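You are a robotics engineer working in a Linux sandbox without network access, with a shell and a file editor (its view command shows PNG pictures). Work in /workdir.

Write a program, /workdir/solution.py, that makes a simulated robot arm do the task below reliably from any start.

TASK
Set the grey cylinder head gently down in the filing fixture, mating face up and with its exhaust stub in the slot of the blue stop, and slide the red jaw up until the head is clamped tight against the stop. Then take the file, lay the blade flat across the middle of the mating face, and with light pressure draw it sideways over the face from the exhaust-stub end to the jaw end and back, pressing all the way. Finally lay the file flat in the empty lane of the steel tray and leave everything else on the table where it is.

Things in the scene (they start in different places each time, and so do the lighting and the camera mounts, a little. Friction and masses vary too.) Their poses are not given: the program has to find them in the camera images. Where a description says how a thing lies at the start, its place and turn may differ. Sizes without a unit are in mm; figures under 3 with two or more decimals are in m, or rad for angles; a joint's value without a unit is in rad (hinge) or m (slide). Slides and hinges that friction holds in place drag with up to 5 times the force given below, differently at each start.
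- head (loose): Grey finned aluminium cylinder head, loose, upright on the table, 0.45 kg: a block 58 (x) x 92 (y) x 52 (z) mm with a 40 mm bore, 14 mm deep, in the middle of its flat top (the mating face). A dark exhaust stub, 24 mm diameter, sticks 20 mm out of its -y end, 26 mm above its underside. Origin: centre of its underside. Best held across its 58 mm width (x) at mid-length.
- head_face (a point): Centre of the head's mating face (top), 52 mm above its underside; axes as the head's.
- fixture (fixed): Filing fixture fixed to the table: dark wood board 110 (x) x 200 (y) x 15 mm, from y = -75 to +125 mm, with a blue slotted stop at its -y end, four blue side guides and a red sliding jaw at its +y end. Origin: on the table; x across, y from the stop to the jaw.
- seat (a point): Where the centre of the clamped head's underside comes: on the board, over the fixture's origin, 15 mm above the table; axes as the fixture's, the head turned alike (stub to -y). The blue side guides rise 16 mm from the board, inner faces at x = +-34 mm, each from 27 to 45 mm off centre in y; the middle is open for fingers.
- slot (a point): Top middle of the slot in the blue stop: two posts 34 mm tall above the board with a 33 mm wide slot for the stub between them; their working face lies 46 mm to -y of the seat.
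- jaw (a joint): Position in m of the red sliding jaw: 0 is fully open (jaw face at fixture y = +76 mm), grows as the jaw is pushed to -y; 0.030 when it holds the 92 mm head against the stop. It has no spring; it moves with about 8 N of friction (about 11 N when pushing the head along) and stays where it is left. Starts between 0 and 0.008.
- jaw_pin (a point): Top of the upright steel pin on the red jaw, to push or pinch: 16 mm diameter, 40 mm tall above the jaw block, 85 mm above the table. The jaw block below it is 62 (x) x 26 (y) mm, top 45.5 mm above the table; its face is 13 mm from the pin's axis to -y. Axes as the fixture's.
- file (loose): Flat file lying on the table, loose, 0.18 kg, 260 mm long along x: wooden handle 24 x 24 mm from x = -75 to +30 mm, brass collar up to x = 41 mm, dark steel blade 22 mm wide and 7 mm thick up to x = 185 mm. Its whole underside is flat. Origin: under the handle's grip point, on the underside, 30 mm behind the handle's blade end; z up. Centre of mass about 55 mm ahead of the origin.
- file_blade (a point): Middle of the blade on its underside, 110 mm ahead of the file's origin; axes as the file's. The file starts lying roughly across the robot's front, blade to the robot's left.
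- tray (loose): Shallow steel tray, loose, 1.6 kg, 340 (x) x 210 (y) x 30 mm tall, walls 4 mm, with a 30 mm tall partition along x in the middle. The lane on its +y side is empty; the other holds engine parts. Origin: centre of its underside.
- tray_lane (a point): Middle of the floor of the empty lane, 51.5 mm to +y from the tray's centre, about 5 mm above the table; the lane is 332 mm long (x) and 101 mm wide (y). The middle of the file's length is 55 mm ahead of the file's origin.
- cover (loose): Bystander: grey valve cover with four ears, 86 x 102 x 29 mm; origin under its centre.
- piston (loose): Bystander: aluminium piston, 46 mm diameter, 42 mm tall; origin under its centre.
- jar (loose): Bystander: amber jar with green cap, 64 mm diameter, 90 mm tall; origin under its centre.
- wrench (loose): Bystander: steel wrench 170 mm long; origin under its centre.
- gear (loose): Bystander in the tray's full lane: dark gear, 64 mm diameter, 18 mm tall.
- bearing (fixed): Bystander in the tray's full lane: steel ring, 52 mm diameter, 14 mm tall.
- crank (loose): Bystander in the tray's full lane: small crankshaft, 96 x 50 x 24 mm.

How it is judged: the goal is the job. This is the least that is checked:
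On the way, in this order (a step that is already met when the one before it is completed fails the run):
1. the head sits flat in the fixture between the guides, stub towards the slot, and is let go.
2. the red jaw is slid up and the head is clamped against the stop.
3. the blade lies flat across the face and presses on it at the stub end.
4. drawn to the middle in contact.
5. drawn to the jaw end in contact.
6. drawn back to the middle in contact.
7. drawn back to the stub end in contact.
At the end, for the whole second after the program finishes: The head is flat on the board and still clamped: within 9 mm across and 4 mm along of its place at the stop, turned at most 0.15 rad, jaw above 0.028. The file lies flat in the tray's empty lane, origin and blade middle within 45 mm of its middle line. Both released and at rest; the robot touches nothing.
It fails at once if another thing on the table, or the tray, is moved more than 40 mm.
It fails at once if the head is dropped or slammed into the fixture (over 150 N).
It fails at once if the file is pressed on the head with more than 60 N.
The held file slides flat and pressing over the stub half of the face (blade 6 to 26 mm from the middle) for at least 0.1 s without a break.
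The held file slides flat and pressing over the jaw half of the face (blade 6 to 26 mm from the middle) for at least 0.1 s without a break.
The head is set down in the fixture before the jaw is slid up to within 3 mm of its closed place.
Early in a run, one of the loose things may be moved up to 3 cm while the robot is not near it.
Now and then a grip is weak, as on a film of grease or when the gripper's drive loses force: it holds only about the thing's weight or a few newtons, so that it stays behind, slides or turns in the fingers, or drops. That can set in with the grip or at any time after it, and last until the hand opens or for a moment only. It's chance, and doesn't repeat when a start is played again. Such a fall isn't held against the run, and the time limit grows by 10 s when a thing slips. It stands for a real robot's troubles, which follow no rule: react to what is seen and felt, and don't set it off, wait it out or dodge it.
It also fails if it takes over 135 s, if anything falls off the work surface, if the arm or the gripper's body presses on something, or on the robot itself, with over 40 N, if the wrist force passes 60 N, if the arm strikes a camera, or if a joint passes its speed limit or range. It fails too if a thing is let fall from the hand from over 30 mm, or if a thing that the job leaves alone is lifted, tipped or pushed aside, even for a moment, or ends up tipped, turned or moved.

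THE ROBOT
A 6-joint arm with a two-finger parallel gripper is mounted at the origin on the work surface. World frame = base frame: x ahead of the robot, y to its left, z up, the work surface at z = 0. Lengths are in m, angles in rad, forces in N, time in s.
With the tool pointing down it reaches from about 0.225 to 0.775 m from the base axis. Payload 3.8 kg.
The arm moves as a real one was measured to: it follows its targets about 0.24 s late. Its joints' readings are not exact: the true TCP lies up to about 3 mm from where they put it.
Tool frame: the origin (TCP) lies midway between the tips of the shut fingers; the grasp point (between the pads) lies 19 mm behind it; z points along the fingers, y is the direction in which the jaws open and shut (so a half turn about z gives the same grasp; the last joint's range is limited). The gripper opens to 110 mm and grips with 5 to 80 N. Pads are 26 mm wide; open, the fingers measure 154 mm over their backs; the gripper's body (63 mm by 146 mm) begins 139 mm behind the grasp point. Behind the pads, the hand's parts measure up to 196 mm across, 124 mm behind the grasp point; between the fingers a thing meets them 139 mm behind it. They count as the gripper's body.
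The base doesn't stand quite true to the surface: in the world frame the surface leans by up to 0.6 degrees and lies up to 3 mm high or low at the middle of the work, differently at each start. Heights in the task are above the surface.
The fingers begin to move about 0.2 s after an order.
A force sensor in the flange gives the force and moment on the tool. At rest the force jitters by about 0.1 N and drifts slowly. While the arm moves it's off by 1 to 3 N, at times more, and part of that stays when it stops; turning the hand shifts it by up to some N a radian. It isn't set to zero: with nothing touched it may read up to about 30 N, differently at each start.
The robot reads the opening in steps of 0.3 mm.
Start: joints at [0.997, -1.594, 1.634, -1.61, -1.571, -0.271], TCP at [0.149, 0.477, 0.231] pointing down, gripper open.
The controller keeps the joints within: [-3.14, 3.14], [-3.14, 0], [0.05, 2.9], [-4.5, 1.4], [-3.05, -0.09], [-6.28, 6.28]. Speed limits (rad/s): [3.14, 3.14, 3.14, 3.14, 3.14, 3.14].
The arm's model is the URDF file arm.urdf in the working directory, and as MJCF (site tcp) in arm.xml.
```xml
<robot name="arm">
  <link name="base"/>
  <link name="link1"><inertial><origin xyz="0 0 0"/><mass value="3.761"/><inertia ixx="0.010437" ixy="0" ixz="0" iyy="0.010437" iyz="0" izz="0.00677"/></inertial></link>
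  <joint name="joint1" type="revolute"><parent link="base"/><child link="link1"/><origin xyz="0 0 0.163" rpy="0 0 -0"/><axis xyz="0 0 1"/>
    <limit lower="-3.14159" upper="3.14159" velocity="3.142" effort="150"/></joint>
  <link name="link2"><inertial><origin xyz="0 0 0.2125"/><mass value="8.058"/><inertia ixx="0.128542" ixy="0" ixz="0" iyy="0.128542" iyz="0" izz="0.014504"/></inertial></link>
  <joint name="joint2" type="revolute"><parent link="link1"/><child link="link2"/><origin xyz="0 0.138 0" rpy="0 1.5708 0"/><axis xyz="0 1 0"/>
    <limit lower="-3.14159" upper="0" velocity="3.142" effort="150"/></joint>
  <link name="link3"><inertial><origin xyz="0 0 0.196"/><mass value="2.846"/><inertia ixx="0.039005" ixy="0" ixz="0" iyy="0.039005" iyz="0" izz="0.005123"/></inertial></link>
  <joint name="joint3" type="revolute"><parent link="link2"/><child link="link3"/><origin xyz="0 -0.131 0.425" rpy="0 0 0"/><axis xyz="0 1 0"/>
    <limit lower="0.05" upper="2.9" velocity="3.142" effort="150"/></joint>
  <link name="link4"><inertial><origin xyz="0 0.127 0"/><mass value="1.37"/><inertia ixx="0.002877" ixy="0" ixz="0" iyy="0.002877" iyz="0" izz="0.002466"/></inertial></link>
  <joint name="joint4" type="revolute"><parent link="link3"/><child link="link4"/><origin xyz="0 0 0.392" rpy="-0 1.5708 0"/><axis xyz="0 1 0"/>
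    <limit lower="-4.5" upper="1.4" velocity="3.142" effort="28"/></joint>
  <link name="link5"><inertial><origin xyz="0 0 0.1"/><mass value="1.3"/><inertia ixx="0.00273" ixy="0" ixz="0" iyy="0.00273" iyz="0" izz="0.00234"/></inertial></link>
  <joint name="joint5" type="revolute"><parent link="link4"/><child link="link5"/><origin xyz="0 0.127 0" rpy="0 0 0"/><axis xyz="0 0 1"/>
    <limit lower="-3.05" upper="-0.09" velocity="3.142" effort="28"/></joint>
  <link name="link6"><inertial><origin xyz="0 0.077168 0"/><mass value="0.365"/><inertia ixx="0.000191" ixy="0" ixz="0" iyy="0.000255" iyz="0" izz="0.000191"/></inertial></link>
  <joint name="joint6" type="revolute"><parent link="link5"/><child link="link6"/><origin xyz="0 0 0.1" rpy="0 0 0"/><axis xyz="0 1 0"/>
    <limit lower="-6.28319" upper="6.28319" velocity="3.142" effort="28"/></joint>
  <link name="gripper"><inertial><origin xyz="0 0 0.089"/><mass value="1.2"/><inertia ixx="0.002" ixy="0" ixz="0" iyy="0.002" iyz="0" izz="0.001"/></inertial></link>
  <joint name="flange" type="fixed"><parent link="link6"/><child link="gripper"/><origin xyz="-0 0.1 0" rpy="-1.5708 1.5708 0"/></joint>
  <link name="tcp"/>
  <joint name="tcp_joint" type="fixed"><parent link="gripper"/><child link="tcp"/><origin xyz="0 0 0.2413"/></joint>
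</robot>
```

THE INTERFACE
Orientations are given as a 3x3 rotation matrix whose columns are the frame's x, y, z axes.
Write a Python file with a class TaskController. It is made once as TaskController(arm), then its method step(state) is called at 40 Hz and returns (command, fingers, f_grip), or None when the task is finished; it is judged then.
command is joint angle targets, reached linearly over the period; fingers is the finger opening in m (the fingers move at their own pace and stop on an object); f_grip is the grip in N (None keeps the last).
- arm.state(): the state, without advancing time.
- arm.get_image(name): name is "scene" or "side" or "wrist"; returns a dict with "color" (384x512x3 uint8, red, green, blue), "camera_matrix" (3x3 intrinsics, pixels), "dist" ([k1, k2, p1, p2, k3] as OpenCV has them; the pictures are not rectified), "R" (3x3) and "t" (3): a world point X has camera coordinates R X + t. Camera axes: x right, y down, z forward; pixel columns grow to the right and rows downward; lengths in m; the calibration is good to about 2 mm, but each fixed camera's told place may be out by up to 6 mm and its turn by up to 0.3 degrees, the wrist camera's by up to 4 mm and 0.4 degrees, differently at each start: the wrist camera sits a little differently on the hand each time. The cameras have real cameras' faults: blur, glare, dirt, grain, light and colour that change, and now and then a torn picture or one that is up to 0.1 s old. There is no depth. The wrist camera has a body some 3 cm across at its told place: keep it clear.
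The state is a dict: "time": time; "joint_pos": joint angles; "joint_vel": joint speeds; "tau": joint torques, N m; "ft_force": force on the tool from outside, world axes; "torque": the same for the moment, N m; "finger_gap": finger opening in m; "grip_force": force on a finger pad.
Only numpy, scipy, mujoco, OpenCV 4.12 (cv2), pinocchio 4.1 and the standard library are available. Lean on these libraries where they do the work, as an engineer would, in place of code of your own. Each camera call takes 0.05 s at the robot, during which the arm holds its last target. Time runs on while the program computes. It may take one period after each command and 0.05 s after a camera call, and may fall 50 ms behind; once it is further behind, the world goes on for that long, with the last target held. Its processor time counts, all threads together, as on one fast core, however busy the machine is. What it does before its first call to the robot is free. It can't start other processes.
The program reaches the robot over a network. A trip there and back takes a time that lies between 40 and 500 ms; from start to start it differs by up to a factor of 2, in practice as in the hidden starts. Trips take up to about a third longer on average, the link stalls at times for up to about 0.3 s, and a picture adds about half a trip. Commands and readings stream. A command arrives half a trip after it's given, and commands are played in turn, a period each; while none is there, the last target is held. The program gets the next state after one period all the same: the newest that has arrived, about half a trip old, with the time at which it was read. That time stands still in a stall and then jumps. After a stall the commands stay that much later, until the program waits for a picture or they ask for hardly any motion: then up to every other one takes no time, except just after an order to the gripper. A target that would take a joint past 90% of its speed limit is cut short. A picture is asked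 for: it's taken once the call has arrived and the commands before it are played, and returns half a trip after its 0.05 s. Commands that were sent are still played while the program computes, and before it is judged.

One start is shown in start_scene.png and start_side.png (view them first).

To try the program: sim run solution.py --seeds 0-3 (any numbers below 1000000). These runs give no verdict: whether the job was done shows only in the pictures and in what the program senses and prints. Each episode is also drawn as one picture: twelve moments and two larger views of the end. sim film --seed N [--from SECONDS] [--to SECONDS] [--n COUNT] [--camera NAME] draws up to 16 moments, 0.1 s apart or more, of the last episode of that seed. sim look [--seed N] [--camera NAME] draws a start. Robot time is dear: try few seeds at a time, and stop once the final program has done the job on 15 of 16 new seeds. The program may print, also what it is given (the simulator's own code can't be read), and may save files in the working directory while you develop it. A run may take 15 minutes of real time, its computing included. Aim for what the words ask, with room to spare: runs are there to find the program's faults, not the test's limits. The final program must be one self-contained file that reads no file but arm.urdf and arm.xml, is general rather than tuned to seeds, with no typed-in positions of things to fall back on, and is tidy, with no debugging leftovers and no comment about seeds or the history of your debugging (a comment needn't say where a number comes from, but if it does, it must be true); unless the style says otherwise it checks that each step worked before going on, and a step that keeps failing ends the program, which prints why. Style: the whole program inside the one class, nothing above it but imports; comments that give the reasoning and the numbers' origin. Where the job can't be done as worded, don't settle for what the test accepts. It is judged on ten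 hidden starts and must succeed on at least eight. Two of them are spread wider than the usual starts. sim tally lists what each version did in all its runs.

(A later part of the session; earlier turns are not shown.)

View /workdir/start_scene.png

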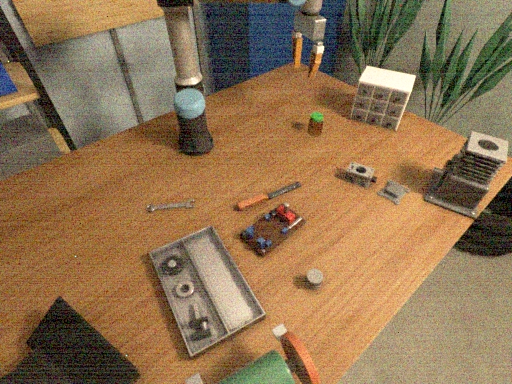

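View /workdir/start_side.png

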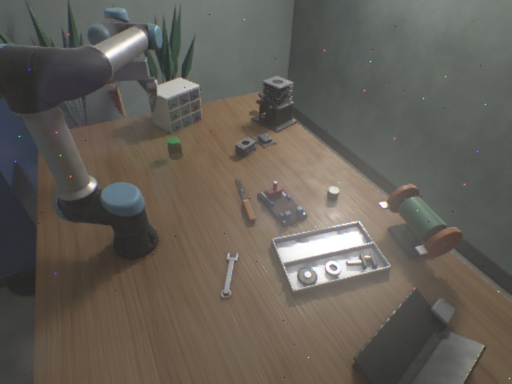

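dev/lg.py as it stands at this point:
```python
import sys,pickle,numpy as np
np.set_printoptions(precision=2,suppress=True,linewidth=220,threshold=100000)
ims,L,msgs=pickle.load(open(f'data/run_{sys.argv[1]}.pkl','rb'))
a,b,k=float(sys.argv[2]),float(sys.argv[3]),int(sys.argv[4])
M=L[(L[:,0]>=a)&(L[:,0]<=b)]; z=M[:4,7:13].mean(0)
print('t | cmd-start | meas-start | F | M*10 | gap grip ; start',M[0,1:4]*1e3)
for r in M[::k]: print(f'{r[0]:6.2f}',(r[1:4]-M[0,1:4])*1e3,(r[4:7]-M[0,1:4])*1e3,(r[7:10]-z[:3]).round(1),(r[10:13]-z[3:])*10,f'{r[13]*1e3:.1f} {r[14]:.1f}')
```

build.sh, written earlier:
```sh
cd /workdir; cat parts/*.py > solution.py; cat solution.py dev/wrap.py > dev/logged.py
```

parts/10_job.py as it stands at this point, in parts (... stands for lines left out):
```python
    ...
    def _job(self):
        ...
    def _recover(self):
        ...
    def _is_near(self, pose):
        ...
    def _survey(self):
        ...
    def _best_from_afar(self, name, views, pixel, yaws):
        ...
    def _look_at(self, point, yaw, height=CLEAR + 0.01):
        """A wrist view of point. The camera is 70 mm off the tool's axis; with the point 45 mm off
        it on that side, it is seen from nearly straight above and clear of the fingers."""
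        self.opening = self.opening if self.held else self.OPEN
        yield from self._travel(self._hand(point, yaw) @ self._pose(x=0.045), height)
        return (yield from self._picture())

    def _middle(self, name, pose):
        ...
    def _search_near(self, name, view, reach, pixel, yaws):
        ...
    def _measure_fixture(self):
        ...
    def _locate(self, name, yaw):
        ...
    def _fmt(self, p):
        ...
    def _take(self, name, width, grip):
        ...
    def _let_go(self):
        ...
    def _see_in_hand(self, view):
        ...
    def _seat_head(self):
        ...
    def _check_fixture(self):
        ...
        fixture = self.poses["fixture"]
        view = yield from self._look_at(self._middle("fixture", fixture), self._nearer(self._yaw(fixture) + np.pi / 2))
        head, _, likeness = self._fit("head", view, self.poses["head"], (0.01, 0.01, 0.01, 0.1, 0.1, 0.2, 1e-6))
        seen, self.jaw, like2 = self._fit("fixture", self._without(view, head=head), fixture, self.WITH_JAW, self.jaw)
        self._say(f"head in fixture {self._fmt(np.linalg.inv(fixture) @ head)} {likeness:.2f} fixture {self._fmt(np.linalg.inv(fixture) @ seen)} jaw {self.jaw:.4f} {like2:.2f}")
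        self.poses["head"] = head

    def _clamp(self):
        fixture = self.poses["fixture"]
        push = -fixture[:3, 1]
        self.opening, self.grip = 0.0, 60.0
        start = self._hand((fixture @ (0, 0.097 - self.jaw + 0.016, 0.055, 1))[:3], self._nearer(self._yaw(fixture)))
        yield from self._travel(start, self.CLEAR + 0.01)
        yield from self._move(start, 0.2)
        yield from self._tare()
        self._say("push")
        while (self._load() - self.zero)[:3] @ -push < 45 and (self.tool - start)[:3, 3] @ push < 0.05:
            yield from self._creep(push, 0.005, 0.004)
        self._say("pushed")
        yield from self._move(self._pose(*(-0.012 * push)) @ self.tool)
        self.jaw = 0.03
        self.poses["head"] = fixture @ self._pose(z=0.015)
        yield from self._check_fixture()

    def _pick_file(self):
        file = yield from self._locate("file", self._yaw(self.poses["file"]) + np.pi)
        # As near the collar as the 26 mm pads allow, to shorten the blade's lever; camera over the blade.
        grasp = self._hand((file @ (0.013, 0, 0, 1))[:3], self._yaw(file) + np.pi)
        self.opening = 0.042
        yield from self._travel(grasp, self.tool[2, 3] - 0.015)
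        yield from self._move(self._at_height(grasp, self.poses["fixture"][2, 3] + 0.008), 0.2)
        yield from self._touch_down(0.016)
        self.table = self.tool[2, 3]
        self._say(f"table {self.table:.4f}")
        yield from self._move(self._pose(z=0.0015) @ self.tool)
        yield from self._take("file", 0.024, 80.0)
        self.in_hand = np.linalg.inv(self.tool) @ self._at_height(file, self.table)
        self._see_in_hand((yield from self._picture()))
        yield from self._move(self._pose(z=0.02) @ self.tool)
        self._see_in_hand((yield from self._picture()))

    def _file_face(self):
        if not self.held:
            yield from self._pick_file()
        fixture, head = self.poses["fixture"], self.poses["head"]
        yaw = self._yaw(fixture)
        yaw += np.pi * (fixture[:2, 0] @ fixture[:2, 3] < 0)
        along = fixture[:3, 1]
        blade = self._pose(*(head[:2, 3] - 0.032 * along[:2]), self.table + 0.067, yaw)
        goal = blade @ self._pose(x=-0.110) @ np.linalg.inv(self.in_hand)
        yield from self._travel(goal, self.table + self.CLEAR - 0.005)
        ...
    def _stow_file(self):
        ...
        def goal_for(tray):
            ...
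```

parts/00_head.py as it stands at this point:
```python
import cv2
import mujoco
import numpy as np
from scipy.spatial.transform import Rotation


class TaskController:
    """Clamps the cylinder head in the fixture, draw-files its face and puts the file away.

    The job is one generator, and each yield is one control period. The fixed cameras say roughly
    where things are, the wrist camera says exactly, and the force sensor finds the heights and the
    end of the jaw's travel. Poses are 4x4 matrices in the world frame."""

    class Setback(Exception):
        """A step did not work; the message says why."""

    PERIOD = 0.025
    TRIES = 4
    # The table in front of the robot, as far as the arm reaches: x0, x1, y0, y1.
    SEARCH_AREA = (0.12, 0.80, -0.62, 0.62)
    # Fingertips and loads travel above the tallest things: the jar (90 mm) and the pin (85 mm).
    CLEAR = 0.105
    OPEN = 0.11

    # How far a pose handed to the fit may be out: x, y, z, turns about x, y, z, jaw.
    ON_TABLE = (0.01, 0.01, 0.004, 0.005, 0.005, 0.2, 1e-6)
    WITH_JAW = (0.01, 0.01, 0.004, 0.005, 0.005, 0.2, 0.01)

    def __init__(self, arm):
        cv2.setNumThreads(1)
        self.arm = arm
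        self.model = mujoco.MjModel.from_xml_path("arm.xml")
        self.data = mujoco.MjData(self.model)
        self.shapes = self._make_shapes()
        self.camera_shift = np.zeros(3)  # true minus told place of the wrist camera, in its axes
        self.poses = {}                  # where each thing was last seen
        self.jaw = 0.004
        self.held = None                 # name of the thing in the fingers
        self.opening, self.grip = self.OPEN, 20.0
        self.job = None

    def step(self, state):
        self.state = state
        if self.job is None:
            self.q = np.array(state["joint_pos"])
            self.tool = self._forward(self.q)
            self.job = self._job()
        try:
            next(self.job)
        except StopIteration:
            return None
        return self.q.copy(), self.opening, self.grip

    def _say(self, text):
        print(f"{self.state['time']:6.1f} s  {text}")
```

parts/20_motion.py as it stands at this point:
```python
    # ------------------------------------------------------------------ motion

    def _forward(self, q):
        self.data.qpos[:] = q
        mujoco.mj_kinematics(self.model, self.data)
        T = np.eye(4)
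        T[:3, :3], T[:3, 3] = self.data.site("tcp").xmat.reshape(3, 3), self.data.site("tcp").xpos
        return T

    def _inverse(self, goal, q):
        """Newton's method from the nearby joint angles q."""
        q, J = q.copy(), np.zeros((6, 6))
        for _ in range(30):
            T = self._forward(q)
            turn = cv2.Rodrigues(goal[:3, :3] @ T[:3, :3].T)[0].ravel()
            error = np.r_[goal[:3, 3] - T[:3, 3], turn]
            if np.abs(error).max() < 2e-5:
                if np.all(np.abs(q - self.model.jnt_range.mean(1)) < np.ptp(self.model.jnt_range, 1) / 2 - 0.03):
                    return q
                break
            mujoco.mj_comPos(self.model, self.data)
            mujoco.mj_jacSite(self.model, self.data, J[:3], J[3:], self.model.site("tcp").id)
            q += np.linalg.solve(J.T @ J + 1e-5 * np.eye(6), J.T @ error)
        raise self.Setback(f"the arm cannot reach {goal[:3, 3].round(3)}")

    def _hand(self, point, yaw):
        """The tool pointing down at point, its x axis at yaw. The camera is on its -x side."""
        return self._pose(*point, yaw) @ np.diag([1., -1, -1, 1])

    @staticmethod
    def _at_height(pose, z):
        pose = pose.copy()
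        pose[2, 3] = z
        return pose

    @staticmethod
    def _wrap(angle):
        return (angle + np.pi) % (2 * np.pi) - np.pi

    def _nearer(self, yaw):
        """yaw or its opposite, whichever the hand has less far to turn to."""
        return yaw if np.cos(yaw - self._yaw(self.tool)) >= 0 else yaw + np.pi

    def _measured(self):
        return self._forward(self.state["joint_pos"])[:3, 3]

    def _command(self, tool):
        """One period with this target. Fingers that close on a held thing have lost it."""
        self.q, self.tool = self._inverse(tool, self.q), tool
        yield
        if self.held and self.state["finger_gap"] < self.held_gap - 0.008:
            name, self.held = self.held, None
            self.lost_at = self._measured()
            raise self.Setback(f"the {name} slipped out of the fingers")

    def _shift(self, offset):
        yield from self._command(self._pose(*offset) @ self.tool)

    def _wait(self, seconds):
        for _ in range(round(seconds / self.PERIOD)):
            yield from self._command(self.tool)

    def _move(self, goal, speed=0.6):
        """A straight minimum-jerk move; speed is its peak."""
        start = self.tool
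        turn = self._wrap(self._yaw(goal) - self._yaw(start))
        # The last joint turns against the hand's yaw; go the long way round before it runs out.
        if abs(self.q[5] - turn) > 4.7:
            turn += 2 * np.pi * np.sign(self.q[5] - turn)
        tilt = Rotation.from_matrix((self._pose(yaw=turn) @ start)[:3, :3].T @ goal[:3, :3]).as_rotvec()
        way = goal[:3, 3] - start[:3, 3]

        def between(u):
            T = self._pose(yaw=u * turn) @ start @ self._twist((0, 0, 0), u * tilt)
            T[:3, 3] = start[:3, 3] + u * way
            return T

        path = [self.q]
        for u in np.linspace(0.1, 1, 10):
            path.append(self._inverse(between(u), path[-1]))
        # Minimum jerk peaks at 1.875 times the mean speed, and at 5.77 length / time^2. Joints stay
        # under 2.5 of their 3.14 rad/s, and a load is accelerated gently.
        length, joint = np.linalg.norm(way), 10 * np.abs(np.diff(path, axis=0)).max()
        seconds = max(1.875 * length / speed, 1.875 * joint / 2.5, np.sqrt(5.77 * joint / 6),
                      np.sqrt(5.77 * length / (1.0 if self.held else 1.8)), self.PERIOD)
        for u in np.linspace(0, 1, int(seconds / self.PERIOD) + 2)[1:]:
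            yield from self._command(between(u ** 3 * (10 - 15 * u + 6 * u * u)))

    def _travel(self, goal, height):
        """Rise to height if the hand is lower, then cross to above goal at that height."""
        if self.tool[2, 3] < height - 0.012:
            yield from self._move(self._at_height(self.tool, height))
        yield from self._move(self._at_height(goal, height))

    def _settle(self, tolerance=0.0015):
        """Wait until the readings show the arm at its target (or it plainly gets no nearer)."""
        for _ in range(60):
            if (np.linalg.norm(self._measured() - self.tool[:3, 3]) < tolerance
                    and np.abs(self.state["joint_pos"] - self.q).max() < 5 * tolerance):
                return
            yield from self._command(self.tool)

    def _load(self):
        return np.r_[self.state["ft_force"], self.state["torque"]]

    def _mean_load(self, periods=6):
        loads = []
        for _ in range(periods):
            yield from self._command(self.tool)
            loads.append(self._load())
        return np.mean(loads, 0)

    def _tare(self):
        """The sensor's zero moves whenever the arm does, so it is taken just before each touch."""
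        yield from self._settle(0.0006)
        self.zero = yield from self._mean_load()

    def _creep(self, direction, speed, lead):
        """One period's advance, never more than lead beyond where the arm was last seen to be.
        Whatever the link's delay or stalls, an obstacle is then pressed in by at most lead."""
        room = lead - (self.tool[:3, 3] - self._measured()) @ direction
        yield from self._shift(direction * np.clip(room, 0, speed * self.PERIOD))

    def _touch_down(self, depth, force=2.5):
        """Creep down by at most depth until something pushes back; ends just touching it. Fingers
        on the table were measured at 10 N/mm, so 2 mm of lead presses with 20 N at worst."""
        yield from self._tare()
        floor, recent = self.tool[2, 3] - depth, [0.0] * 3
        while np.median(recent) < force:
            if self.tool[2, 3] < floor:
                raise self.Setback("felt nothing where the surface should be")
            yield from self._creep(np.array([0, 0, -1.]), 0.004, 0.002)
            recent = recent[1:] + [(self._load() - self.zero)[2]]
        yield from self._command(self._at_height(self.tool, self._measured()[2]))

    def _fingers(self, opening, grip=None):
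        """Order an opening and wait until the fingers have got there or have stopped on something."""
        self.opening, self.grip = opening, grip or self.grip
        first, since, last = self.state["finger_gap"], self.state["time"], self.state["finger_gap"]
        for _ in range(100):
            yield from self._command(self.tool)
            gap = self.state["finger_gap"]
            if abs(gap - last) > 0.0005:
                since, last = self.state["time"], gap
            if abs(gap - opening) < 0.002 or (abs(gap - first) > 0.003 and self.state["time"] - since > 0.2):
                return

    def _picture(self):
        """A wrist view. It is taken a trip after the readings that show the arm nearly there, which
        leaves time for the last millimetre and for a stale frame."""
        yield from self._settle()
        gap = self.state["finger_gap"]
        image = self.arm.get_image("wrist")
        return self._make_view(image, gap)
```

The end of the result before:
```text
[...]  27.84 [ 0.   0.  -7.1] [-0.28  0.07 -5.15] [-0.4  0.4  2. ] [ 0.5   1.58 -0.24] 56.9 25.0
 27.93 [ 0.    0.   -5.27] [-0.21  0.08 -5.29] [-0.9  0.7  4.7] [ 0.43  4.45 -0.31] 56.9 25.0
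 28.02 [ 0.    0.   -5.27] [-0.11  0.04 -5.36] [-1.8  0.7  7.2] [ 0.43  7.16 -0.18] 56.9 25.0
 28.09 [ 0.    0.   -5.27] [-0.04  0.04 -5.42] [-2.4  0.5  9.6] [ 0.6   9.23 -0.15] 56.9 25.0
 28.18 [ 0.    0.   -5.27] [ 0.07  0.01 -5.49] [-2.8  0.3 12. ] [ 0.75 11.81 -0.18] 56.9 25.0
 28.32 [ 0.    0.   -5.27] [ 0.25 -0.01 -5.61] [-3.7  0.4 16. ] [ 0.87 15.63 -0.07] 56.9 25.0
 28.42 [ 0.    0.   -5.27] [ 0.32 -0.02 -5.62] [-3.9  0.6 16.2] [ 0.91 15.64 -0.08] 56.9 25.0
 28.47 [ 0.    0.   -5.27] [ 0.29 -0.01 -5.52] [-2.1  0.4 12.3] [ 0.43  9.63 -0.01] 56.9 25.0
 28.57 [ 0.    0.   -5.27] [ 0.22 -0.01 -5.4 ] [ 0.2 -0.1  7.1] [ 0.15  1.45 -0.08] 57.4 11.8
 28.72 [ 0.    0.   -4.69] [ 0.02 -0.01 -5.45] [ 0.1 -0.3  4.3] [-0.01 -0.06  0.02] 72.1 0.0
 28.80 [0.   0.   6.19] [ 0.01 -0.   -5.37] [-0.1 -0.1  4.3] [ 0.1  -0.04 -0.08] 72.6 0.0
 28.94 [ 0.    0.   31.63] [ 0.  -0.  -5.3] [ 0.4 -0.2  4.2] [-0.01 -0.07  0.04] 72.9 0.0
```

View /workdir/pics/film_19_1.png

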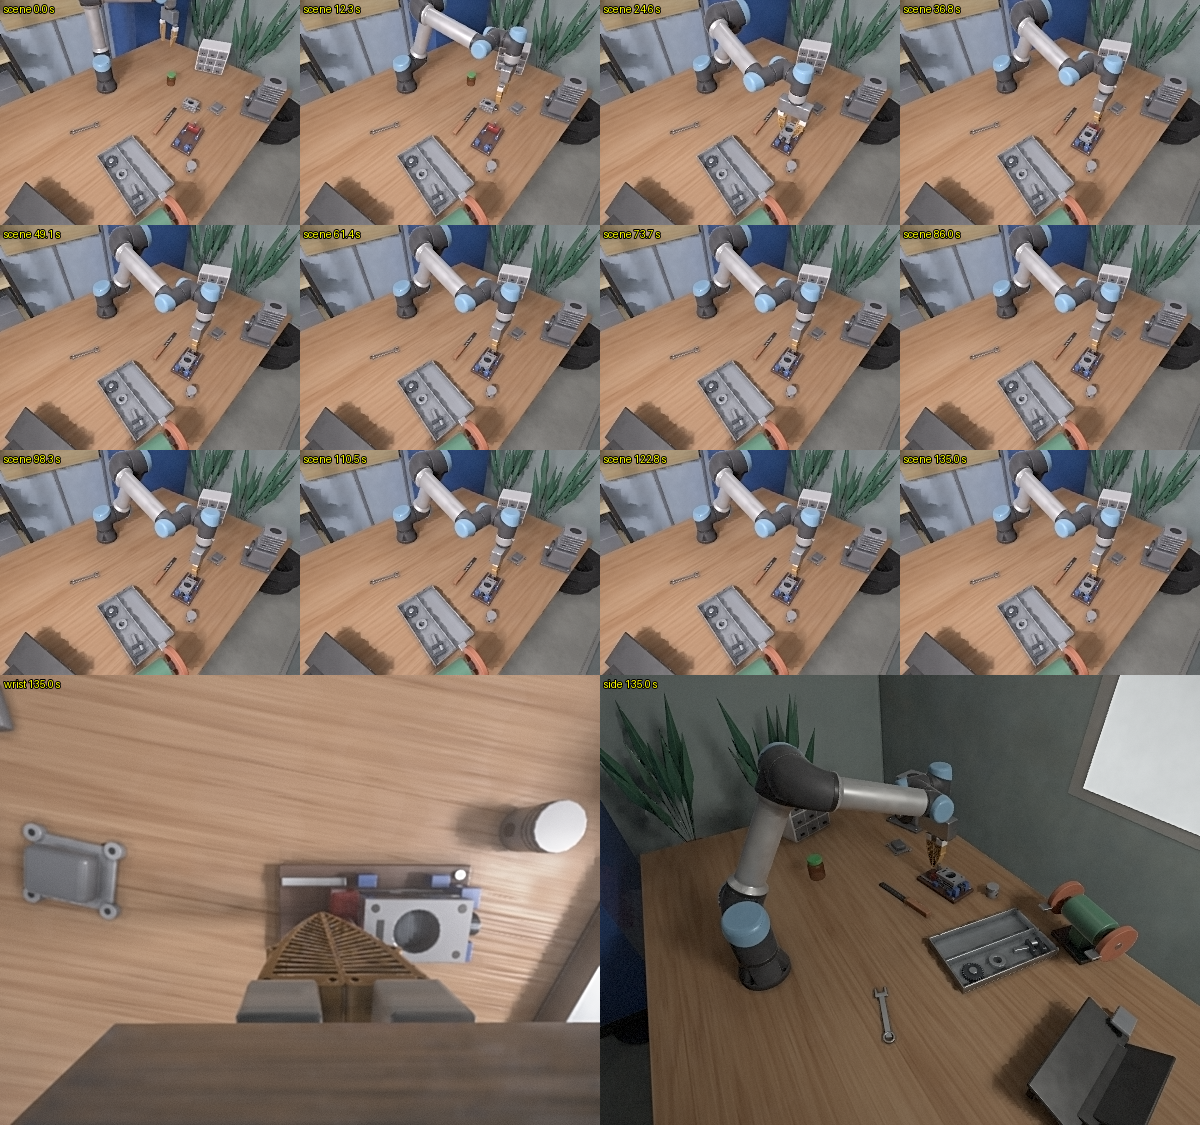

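```bash
cd /workdir; python dev/lg.py 3ab73 32 35 4; python dev/lg.py 3ab73 12 24 10
```

```text
t | cmd-start | meas-start | F | M*10 | gap grip ; start [693.56 100.21 115.  ]
 32.00 [0. 0. 0.] [ 15.32 -90.48  -0.  ] [0.2 0.1 0.5] [0.16 0.07 0.04] 57.7 0.0
 32.10 [-2.47 14.6   0.  ] [ 14.66 -86.59  -0.03] [ 0.1 -0.  -0.3] [-0.2  -0.05  0.06] 16.6 0.0
 32.13 [-4.33 25.58  0.  ] [ 14.33 -84.61  -0.03] [-0.  -0.9  0.1] [-0.34  0.01  0.  ] 8.3 0.0
 32.20 [-5.49 32.42  0.  ] [ 13.48 -79.41  -0.03] [-0.4 -1.3  0.3] [-0.43 -0.06  0.03] 2.1 0.0
 32.37 [-6.   35.41  0.  ] [ 10.28 -59.67  -0.02] [-0.7 -0.6 -0. ] [-0.15 -0.17  0.24] 0.5 0.0
 32.52 [-6.08 35.9   0.  ] [  6.39 -35.92  -0.  ] [-1.4 -2.4  0. ] [ 0.18 -0.04  0.35] 0.5 0.0
 32.62 [-6.08 35.9  -2.21] [  3.59 -19.08   0.  ] [-3.8 -2.2 -0.4] [0.4  0.07 0.37] 0.5 0.0
 32.73 [ -6.08  35.9  -13.04] [ 0.66 -1.85  0.01] [-4.3 -2.6  0.8] [0.77 0.02 0.46] 0.5 0.0
 32.82 [ -6.08  35.9  -31.07] [-1.53 10.7   0.01] [-5.1 -1.2  0.2] [0.96 0.02 0.43] 0.5 0.0
 32.92 [ -6.08  35.9  -49.1 ] [-3.41 21.37  0.03] [-5.7 -1.6  1.7] [1.13 0.13 0.58] 0.5 0.0
 33.02 [ -6.08  35.9  -59.93] [-4.69 28.46  0.02] [-7.5 -1.4  1.3] [0.86 0.16 0.57] 0.5 0.0
 33.10 [ -6.08  35.9  -62.14] [-5.34 31.92  0.01] [-7.3 -1.8  0.3] [0.53 0.   0.75] 0.5 0.0
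 33.16 [ -6.08  35.9  -62.14] [-5.6  33.39 -0.06] [-7.2 -1.4  1.1] [0.44 0.11 0.68] 0.5 0.0
 33.26 [ -6.08  35.9  -62.14] [-5.74 34.79 -1.47] [-6.4 -1.9  2. ] [0.18 0.07 0.64] 0.5 0.0
 33.41 [ -6.08  35.9  -62.14] [ -5.64  35.58 -12.65] [-7.5 -1.4  1. ] [ 0.11 -0.01  0.71] 0.5 0.0
 33.52 [ -6.08  35.9  -62.14] [ -5.64  35.77 -27.71] [-7.7 -1.9  0.9] [-0.06  0.05  0.67] 0.5 0.0
 33.58 [ -6.08  35.9  -62.14] [ -5.74  35.83 -37.53] [-8.  -1.1  0.5] [0.02 0.08 0.72] 0.5 0.0
 33.66 [ -6.08  35.9  -62.14] [ -5.93  35.86 -46.93] [-6.7 -0.7  0.2] [0.01 0.01 0.68] 0.5 0.0
 33.82 [ -6.08  35.9  -62.14] [ -6.05  35.95 -57.54] [-7.  -0.3  1.6] [3.67 0.81 0.6 ] 0.5 0.9
 33.92 [ -6.08  35.9  -62.14] [ -5.96  36.36 -59.8 ] [-8.3  1.8  5.2] [10.75  2.69  0.54] 0.5 2.6
 34.02 [ -6.08  35.9  -62.14] [ -5.89  36.59 -60.72] [-8.2  2.8  5.8] [13.62  3.65  0.6 ] 0.5 3.3
 34.10 [ -6.08  35.9  -62.14] [ -5.87  36.7  -61.09] [-8.4  3.4  6.4] [14.69  3.96  0.49] 0.5 3.6
 34.20 [ -6.08  35.9  -62.14] [ -5.85  36.75 -61.28] [-8.5  3.3  6.7] [15.32  4.09  0.51] 0.5 3.7
 34.32 [ -6.08  35.9  -62.14] [ -5.83  36.75 -61.34] [-8.3  3.3  7.5] [15.04  4.62  0.42] 0.5 3.8
 34.39 [ -6.08  35.9  -62.14] [ -5.82  36.76 -61.36] [-8.6  3.4  7.2] [15.37  4.54  0.45] 0.5 3.8
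 34.44 [ -6.08  35.9  -62.14] [ -5.83  36.78 -61.38] [-8.5  3.3  7.7] [15.23  4.42  0.52] 0.5 3.8
 34.54 [ -6.08  35.9  -62.14] [ -5.83  36.77 -61.4 ] [-8.4  3.5  7.6] [15.27  4.62  0.47] 0.5 3.9
 34.73 [ -6.08  35.9  -62.14] [ -5.82  36.77 -61.4 ] [-8.5  3.2  7.5] [15.24  4.75  0.58] 0.5 3.9
 34.83 [ -6.04  35.65 -62.14] [ -5.82  36.77 -61.4 ] [-8.4  3.3  7.2] [15.31  4.65  0.48] 0.5 3.9
 34.92 [ -5.95  35.16 -62.14] [ -5.82  36.77 -61.4 ] [-8.6  3.2  7.7] [15.3   4.72  0.52] 0.5 3.9
t | cmd-start | meas-start | F | M*10 | gap grip ; start [614.98 263.49 114.89]
 12.73 [0. 0. 0.] [0.49 0.16 0.12] [-0.  -0.2  0.1] [-0.    0.06  0.03] 110.0 0.0
 12.96 [-40.71 -12.93  -9.37] [0.48 0.15 0.11] [ 0.1 -0.3 -0. ] [-0.03 -0.1   0.01] 110.0 0.0
 13.20 [-64.69 -20.55 -14.91] [0.49 0.16 0.11] [-0.1 -0.5  0. ] [ 0.01 -0.01  0.  ] 110.0 0.0
 13.50 [-64.69 -20.55 -32.15] [-11.22  -3.68  -2.63] [0.6 0.7 0.2] [ 0.58 -1.78  0.06] 80.1 0.0
 13.74 [-64.69 -20.55 -77.8 ] [-47.81 -15.26 -10.71] [ 0.2 -0.7  0.3] [-0.47  1.58  0.05] 76.1 0.0
 13.88 [ -64.69  -20.55 -102.64] [-58.77 -18.69 -13.68] [ 0.2 -0.6  0.2] [-0.31  1.05  0.06] 76.1 0.0
 14.21 [ -64.69  -20.55 -103.17] [-63.81 -20.33 -39.82] [ 0.  -0.2  1.5] [0.01 0.01 0.05] 76.1 0.0
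 14.49 [ -64.69  -20.55 -103.17] [-64.39 -20.49 -82.92] [ 0.2  0.8 -0.7] [-0.   -0.13  0.06] 76.1 0.0
 14.72 [ -64.69  -20.55 -103.17] [-64.67 -20.56 -98.98] [ 0.1 -0.1 -0.1] [0.12 0.04 0.11] 76.1 0.0
 15.00 [ -64.69  -20.55 -103.17] [ -64.71  -20.55 -102.76] [ 0.3 -0.1  0. ] [ 0.03 -0.    0.14] 76.1 0.0
 15.23 [ -64.69  -20.55 -103.17] [ -64.7   -20.55 -103.11] [-0.1  0.1  0.4] [-0.03 -0.02  0.12] 76.1 0.0
 15.46 [ -64.69  -20.55 -103.17] [ -64.7   -20.55 -103.16] [ 0.1 -0.2  0.2] [ 0.1  -0.    0.03] 76.1 0.0
 15.72 [ -64.69  -20.55 -103.17] [ -64.69  -20.53 -103.17] [ 0.4  0.1 -0.1] [0.33 0.05 0.02] 56.9 25.0
 15.98 [-64.69 -20.55 -90.53] [ -64.69  -20.54 -103.17] [0.1 0.2 0.1] [0.36 0.05 0.1 ] 56.9 25.0
 16.23 [-64.69 -20.55 -83.17] [ -64.7   -20.53 -103.17] [-0.3  0.2  0.1] [0.36 0.07 0.09] 56.9 25.0
 16.48 [-64.69 -20.55 -83.17] [ -65.14  -20.64 -102.47] [-0.5 -0.4 -5.4] [-0.15  0.65 -0.1 ] 56.9 25.0
 16.74 [-64.69 -20.55 -83.17] [-65.02 -20.61 -91.75] [ 0.4  0.7 -4.3] [-0.02  0.05  0.04] 56.9 25.0
 16.94 [-64.69 -20.55 -83.17] [-64.96 -20.6  -85.42] [ 0.2  0.1 -4.3] [-0.09  0.22  0.03] 56.9 25.0
 17.94 [-64.69 -20.55 -71.59] [-65.05 -20.62 -83.62] [ 0.1  0.1 -4.6] [0.01 0.11 0.08] 56.9 25.0
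 18.17 [-64.69 -20.55 -22.88] [-65.06 -20.62 -83.62] [ 0.1  0.1 -4.7] [-0.04  0.16  0.02] 56.9 25.0
 18.46 [-64.69 -20.55  -3.17] [-65.16 -20.65 -82.74] [-0.1 -0.3 -5.3] [-0.11  0.02  0.06] 56.9 25.0
 18.70 [-64.3  -21.08  -3.17] [-65.03 -20.64 -61.93] [ 0.4 -0.4 -5.4] [-0.05  0.17  0.07] 56.9 25.0
 18.89 [-61.88 -24.37  -3.17] [-64.48 -20.51 -31.49] [-0.4 -0.2 -3.6] [-0.04  0.12  0.13] 56.9 25.0
 19.20 [-56.2  -32.08  -3.17] [-64.72 -20.64  -6.67] [-0.1 -0.  -4.3] [-0.03  0.17 -0.07] 56.9 25.0
 19.45 [-46.76 -44.88  -3.17] [-63.99 -21.92  -4.02] [-0.  -0.5 -4.6] [ 0.18  0.34 -0.07] 56.9 25.0
 19.70 [-33.72 -62.58  -3.17] [-60.79 -26.3   -3.69] [-1.3 -0.2 -4.3] [0.11 0.29 0.08] 56.9 25.0
 19.95 [-17.69 -84.34  -3.17] [-54.23 -35.18  -3.64] [-1.8  1.  -4.8] [0.07 0.38 0.2 ] 56.9 25.0
 20.18 [   0.36 -108.83   -3.17] [-46.18 -46.06  -3.64] [-3.3  1.  -4.2] [0.15 0.45 0.42] 56.9 25.0
 20.36 [  19.24 -134.45   -3.17] [-38.52 -56.37  -3.62] [-4.9  0.8 -4.4] [-0.02  0.44  0.5 ] 56.9 25.0
 20.64 [  37.68 -159.47   -3.17] [-21.72 -79.03  -3.63] [-7.5 -0.7 -4.7] [-0.42  0.11  0.74] 56.9 25.0
 20.87 [  54.43 -182.2    -3.17] [  -6.03 -100.21   -3.62] [-8.4 -5.2 -5. ] [-0.78 -0.18  0.98] 56.9 25.0
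 21.12 [  68.45 -201.23   -3.17] [  12.54 -125.35   -3.62] [-7.4 -5.8 -4.8] [-0.98 -0.46  1.16] 56.9 25.0
 21.45 [  79.01 -215.55   -3.17] [  37.05 -158.62   -3.65] [ -4.5 -10.5  -4. ] [-0.8  -0.98  0.93] 56.9 25.0
 21.69 [  85.8  -224.76   -3.17] [  53.12 -180.51   -3.67] [ -1.8 -10.   -3.7] [-0.68 -1.11  0.92] 56.9 25.0
 21.92 [  89.1  -229.25   -3.17] [  65.82 -197.82   -3.69] [ -1.1 -10.3  -4.3] [-0.61 -1.17  0.58] 56.9 25.0
 22.19 [  89.92 -230.36   -3.17] [  77.52 -213.81   -3.72] [ 1.8 -8.6 -5.1] [-0.4 -1.1  0.5] 56.9 25.0
 22.43 [  89.94 -230.38  -13.  ] [  84.2  -222.93   -3.75] [ 2.8 -8.6 -5.2] [-0.25 -1.02  0.29] 56.9 25.0
 22.71 [  89.94 -230.38  -47.64] [  88.35 -228.62   -3.76] [ 2.7 -7.8 -5. ] [-0.16 -0.84  0.32] 56.9 25.0
 22.90 [  89.94 -230.38  -50.02] [  89.32 -229.91   -3.85] [ 3.1 -7.1 -4.2] [-0.09 -0.7   0.27] 56.9 25.0
 23.15 [  89.94 -230.38  -50.02] [  89.91 -230.32  -17.15] [ 2.6 -7.7 -4. ] [ 0.15 -0.76  0.14] 56.9 25.0
 23.46 [  89.94 -230.38  -50.02] [  89.56 -230.32  -45.79] [ 2.7 -7.2 -5. ] [ 0.   -0.69  0.16] 56.9 25.0
```

```bash
cd /workdir; python - <<'E'
s=open('parts/10_job.py').read()
a=s.index("    def _clamp(self):"); b=s.index("    def _pick_file")
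s=s[:a]+'''    def _clamp(self):
        """Push the pin with the back of the shut fingers, which is flat and 26 mm wide."""
        fixture = self.poses["fixture"]
        push = -fixture[:3, 1]
        # With the tips 30 mm below the pin's top, contact was felt 16 mm from the tool's axis. The
        # back of the pin is at y = 97 mm less the jaw's position.
        closed = (fixture @ (0, 0.097 - 0.030 + 0.016, 0.055, 1))[:3]
        start = self._hand(closed - (0.030 - self.jaw + 0.008) * push, self._nearer(self._yaw(fixture)))
        self.opening, self.grip = 0.0, 60.0
        yield from self._travel(start, self.CLEAR + 0.01)
        yield from self._move(start, 0.2)
        yield from self._tare()
        self._say("push")

        # The jaw drags with anything from 8 to 43 N and the wrist may bear 60 N, so the stop is told
        # by a rise over the drag felt on the way. The arm yields about 1 mm per 4 N and its force is
        # heard of up to a second late: near the end, speed is cut to the force there is to spare.
        recent, drag, seen_at = [0.0] * 5, self.drag, None
        for _ in range(round(25 / self.PERIOD)):
            recent = recent[1:] + [np.linalg.norm((self._load() - self.zero)[:3])]
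            force, left = np.median(recent), (closed - self._measured()) @ push
            if left > 0.007:
                drag = max(drag, force)
            tight = min(drag + 12, 51)
            if force > tight:
                break
            if left < -0.010:
                raise self.Setback("the fingers missed the jaw's pin")
            speed = np.clip((left - 0.002) / 1.2, np.clip((54 - tight) / 8000, 0.0008, 0.003), 0.012)
            fresh, seen_at = self.state["time"] != seen_at, self.state["time"]
            yield from self._shift(push * speed * self.PERIOD * fresh)
        self._say(f"pushed drag {drag:.1f} left {left:.4f}")
        self.drag = drag
        yield from self._move(self._pose(*(self._measured() - self.tool[:3, 3] - 0.008 * push)) @ self.tool)
        self.jaw = 0.03
        self.poses["head"] = fixture @ self._pose(z=0.015)
        yield from self._check_fixture()

'''+s[b:]
open('parts/10_job.py','w').write(s)
s=open('parts/00_head.py').read()
s=s.replace("        self.jaw = 0.004\n","        self.jaw, self.drag = 0.004, 8.0\n")
open('parts/00_head.py','w').write(s)
E
sh dev/build.sh; sim run dev/logged.py --seeds 2
```

```text
seed 2: stopped at 35.22 s: the force at the wrist passed 60 N (35.22 s, 0.75 s of it while the program computed)
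  peaks (forces smoothed over 0.04 s; joint_speed as a share of its limit): {'wrist_N': 64.73, 'joint_speed': 0.77}
  printed:
       0.0 s  tray at [ 0.59 -0.33] [0.92, 0.86, 0.84, 0.82]
       0.0 s  fixture at [ 0.584 -0.021] [0.8, 0.62, 0.61, 0.6]
       0.0 s  head at [0.631 0.313] [0.84, 0.59, 0.44, 0.37]
       0.0 s  file at [ 0.426 -0.112] [0.85, 0.69, 0.78, 0.69]
    id 5faa3
       1.3 s  done: find the things
       4.1 s  fixture [586.1, -25.9, -2.3, 0.2, -0.2, -10.4] jaw 0.0047 0.85
       7.7 s  fixture [582.0, -19.0, -1.4, -0.1, -0.1, -10.6] jaw 0.0052 0.83
       7.7 s  done: measure the fixture
      10.0 s  head [626.9, 309.5, 2.7, 0.0, -0.0, 80.4] 0.92 [0.96, 0.86]
      14.5 s  in hand [0.9, 1.5, -1.3, 0.3, 0.1, -0.0] 0.81
      18.4 s  in hand [1.0, 0.3, -0.3, -0.5, 0.1, 0.1] 0.71
      22.1 s  touch 0.0015
      24.6 s  head in fixture [-2.6, 6.1, 16.7, -0.1, 4.2, -0.2] 0.91 fixture [0.1, 0.2, -0.3, -0.1, -0.0, -0.1] jaw 0.0050 0.81
      24.6 s  done: seat the head
      28.1 s  push
      34.2 s  pushed drag 12.4 left -0.0017
seed 2 drawn, picture: /workdir/pics/film_20_2.png
1 run
```

```bash
cd /workdir; sim film --seed 2 --from 27 --to 35.2 --n 12 --camera wrist
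```

View /workdir/pics/film_20_2.png

```text
picture: /workdir/pics/part_0_2.png
```

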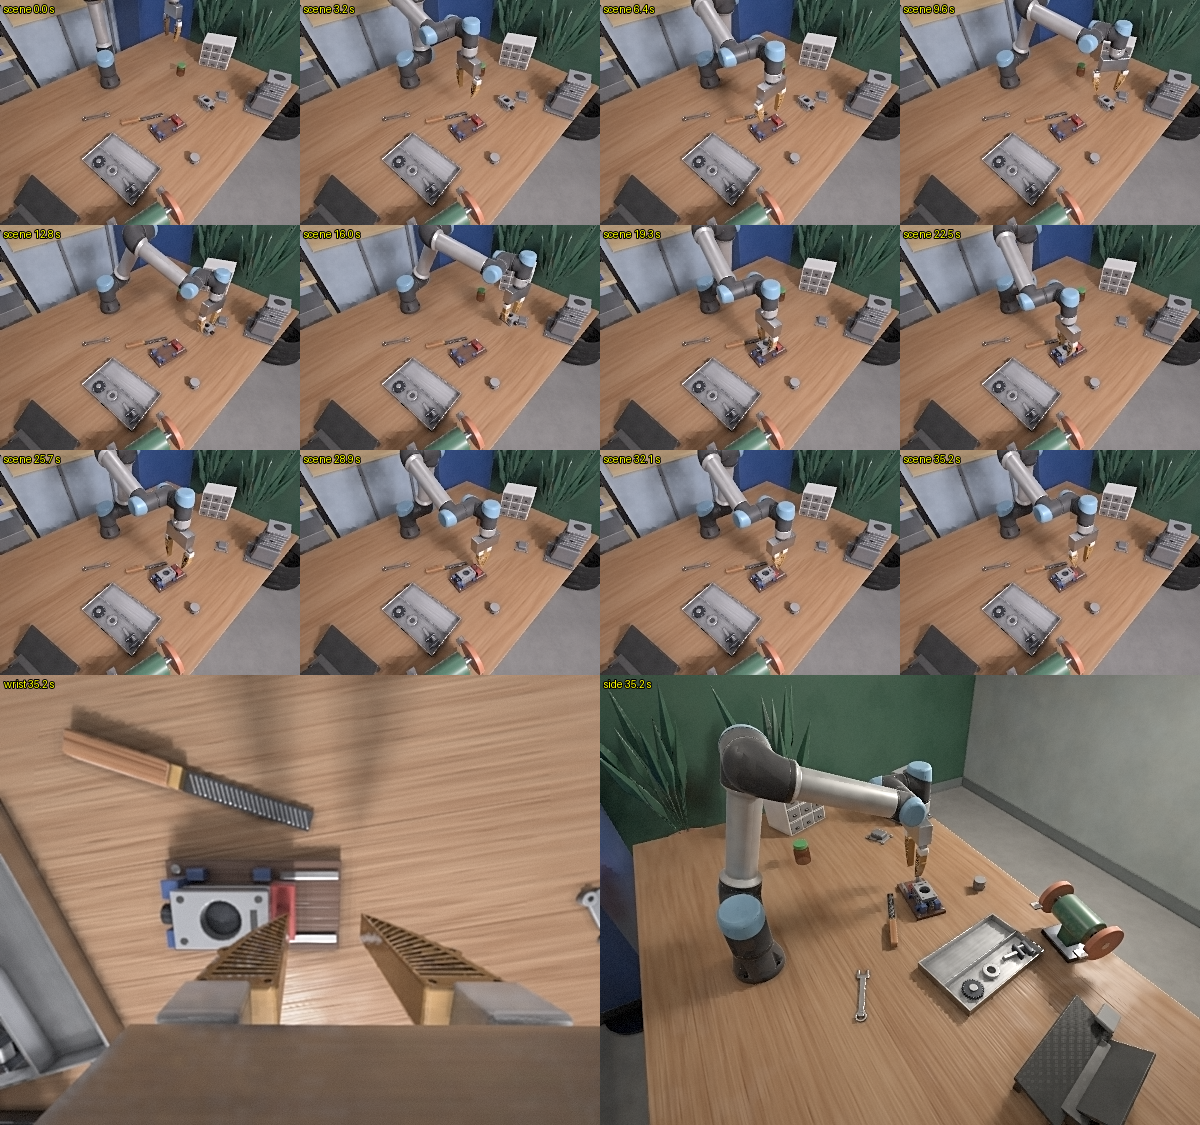

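```bash
cd /workdir; python - <<'E'
s=open('parts/10_job.py').read()
s=s.replace('''        self.opening = self.opening if self.held else self.OPEN
''','''        yield from self._rise(height)
        self.opening = self.OPEN  # only now: lower down, opening fingers could strike a neighbour
''')
open('parts/10_job.py','w').write(s)
s=open('parts/20_motion.py').read()
s=s.replace('''    def _travel(self, goal, height):
        """Rise to height if the hand is lower, then cross to above goal at that height."""
        if self.tool[2, 3] < height - 0.012:
            yield from self._move(self._at_height(self.tool, height))
''','''    def _rise(self, height):
        if self.tool[2, 3] < height - 0.005:
            yield from self._move(self._at_height(self.tool, height))

    def _travel(self, goal, height):
        """Rise to height if the hand is lower, then cross to above goal at that height."""
        yield from self._rise(height)
''')
open('parts/20_motion.py','w').write(s)
E
cat > dev/wrap.py <<'E'


import pickle, hashlib
_Base = TaskController
class _Arm:
    def __init__(s, arm, o): s.a, s.o = arm, o
    def state(s): return s.a.state()
    def get_image(s, n):
        im = s.a.get_image(n); o = s.o
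        if o.f is None:
            h = hashlib.md5(im['t'].tobytes()).hexdigest()[:5]; print('id', h); o.f = open(f'data/run_{h}.pkl', 'wb', buffering=0)
        o.put('im', dict(im, name=n, time=o.state['time'], gap=o.state['finger_gap'], tool=o.tool, shift=o.camera_shift.copy(), held=o.held, in_hand=getattr(o,'in_hand',None), poses=dict(o.poses), jaw=o.jaw))
        return im
class TaskController(_Base):
    def __init__(s, arm):
        s.f = None
        super().__init__(_Arm(arm, s))
    def put(s, k, v): s.f.write(pickle.dumps((k, v)))
    def _say(s, t):
        s.put('msg', (s.state['time'], t)); super()._say(t)
    def step(s, st):
        r = super().step(st)
        s.put('log', np.r_[st['time'], s.tool[:3, 3], s._measured(), st['ft_force'], st['torque'], st['finger_gap'], st['grip_force'], s._yaw(s.tool), s.opening, s.grip, s.q[5]])
        return r
E
cat > dev/ld.py <<'E'
import pickle,numpy as np
def load(n):
    d={'im':[],'log':[],'msg':[]}; f=open(n if '/' in n else f'/workdir/data/run_{n}.pkl','rb')
    try:
        while 1: k,v=pickle.load(f); d[k].append(v)
    except (EOFError,pickle.UnpicklingError): pass
    return d['im'],np.array(d['log']),d['msg']
E
sed -i "s|^ims,L,msgs=.*|from ld import load; ims,L,msgs=load(sys.argv[1])|" dev/lg.py; mv data/run_3ab73.pkl data/old1.pkl
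sh dev/build.sh; sim run dev/logged.py --seeds 2
```

```text
seed 2: ran (78.5 s, 1.19 s of it while the program computed)
  peaks (forces smoothed over 0.04 s; joint_speed as a share of its limit): {'wrist_N': 29.99, 'joint_speed': 0.77}
  printed:
    id 5faa3
       0.0 s  tray at [ 0.59 -0.33] [0.92, 0.86, 0.84, 0.82]
       0.0 s  fixture at [ 0.584 -0.021] [0.8, 0.62, 0.61, 0.6]
       0.0 s  head at [0.631 0.313] [0.84, 0.59, 0.44, 0.37]
       0.0 s  file at [ 0.426 -0.112] [0.85, 0.69, 0.78, 0.69]
       1.3 s  done: find the things
       4.1 s  fixture [586.1, -25.9, -2.2, 0.2, -0.2, -10.4] jaw 0.0047 0.86
       7.7 s  fixture [582.0, -19.0, -1.5, -0.1, -0.1, -10.7] jaw 0.0052 0.82
       7.7 s  done: measure the fixture
      10.0 s  head [627.0, 309.6, 2.7, 0.0, 0.0, 80.3] 0.92 [0.96, 0.86]
      14.5 s  in hand [0.9, 1.5, -1.3, 0.4, 0.1, -0.0] 0.81
      18.3 s  in hand [1.1, 0.3, -0.4, -0.5, 0.0, 0.1] 0.71
      22.1 s  touch 0.0017
      24.5 s  head in fixture [-2.6, 6.0, 16.8, -0.3, 4.2, -0.1] 0.91 fixture [0.1, 0.2, -0.3, -0.1, -0.0, -0.1] jaw 0.0050 0.81
      24.5 s  done: seat the head
      27.9 s  push
      34.1 s  pushed drag 12.4 left -0.0018
      36.8 s  head in fixture [-3.1, -1.6, 16.5, -1.2, 4.9, -0.0] 0.93 fixture [0.2, 0.1, 0.6, -0.0, 0.0, -0.2] jaw 0.0301 0.83
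      36.8 s  done: clamp the head
      40.7 s  file [421.4, -83.7, -0.7, 0.0, 0.0, 63.9] 0.82 [0.82, 0.01]
      46.2 s  table -0.0005
      47.5 s  in hand [-1.1, 1.0, -0.4, 0.0, -0.6, -0.4] 0.78
      49.0 s  in hand [0.8, 0.8, -0.9, -0.0, 0.8, -0.7] 0.81
      52.5 s  in hand [-1.2, 0.9, -1.0, 0.0, -0.7, -0.5] 0.53
      55.2 s  touch 0.0003
      58.8 s  in hand [-0.5, 0.8, -0.8, 0.0, -1.8, -0.5] 0.51
      58.8 s  stroke
      66.0 s  stroked
      67.1 s  in hand [-1.1, 1.1, -1.0, 0.0, -1.1, -0.5] 0.57
      67.1 s  done: file the face
      69.8 s  in hand [-0.8, 0.3, -0.1, -0.0, -1.7, -0.0] 0.64
      69.8 s  tray [590.0, -330.0, 0.0, 0.0, 0.0, 10.0] [636.0, -338.0, 0.0, 0.0, 0.0, 10.0] 0.69 [636.7, -335.3, 1.0, -0.1, 0.0, 9.8] -0.07
      74.7 s  touch 0.0076
      76.6 s  file in tray [-51.9, 52.0, 11.7, 0.0, -0.2, -1.1] 0.75
      76.6 s  done: put the file away
seed 2 drawn, picture: /workdir/pics/film_21_2.png
1 run
```

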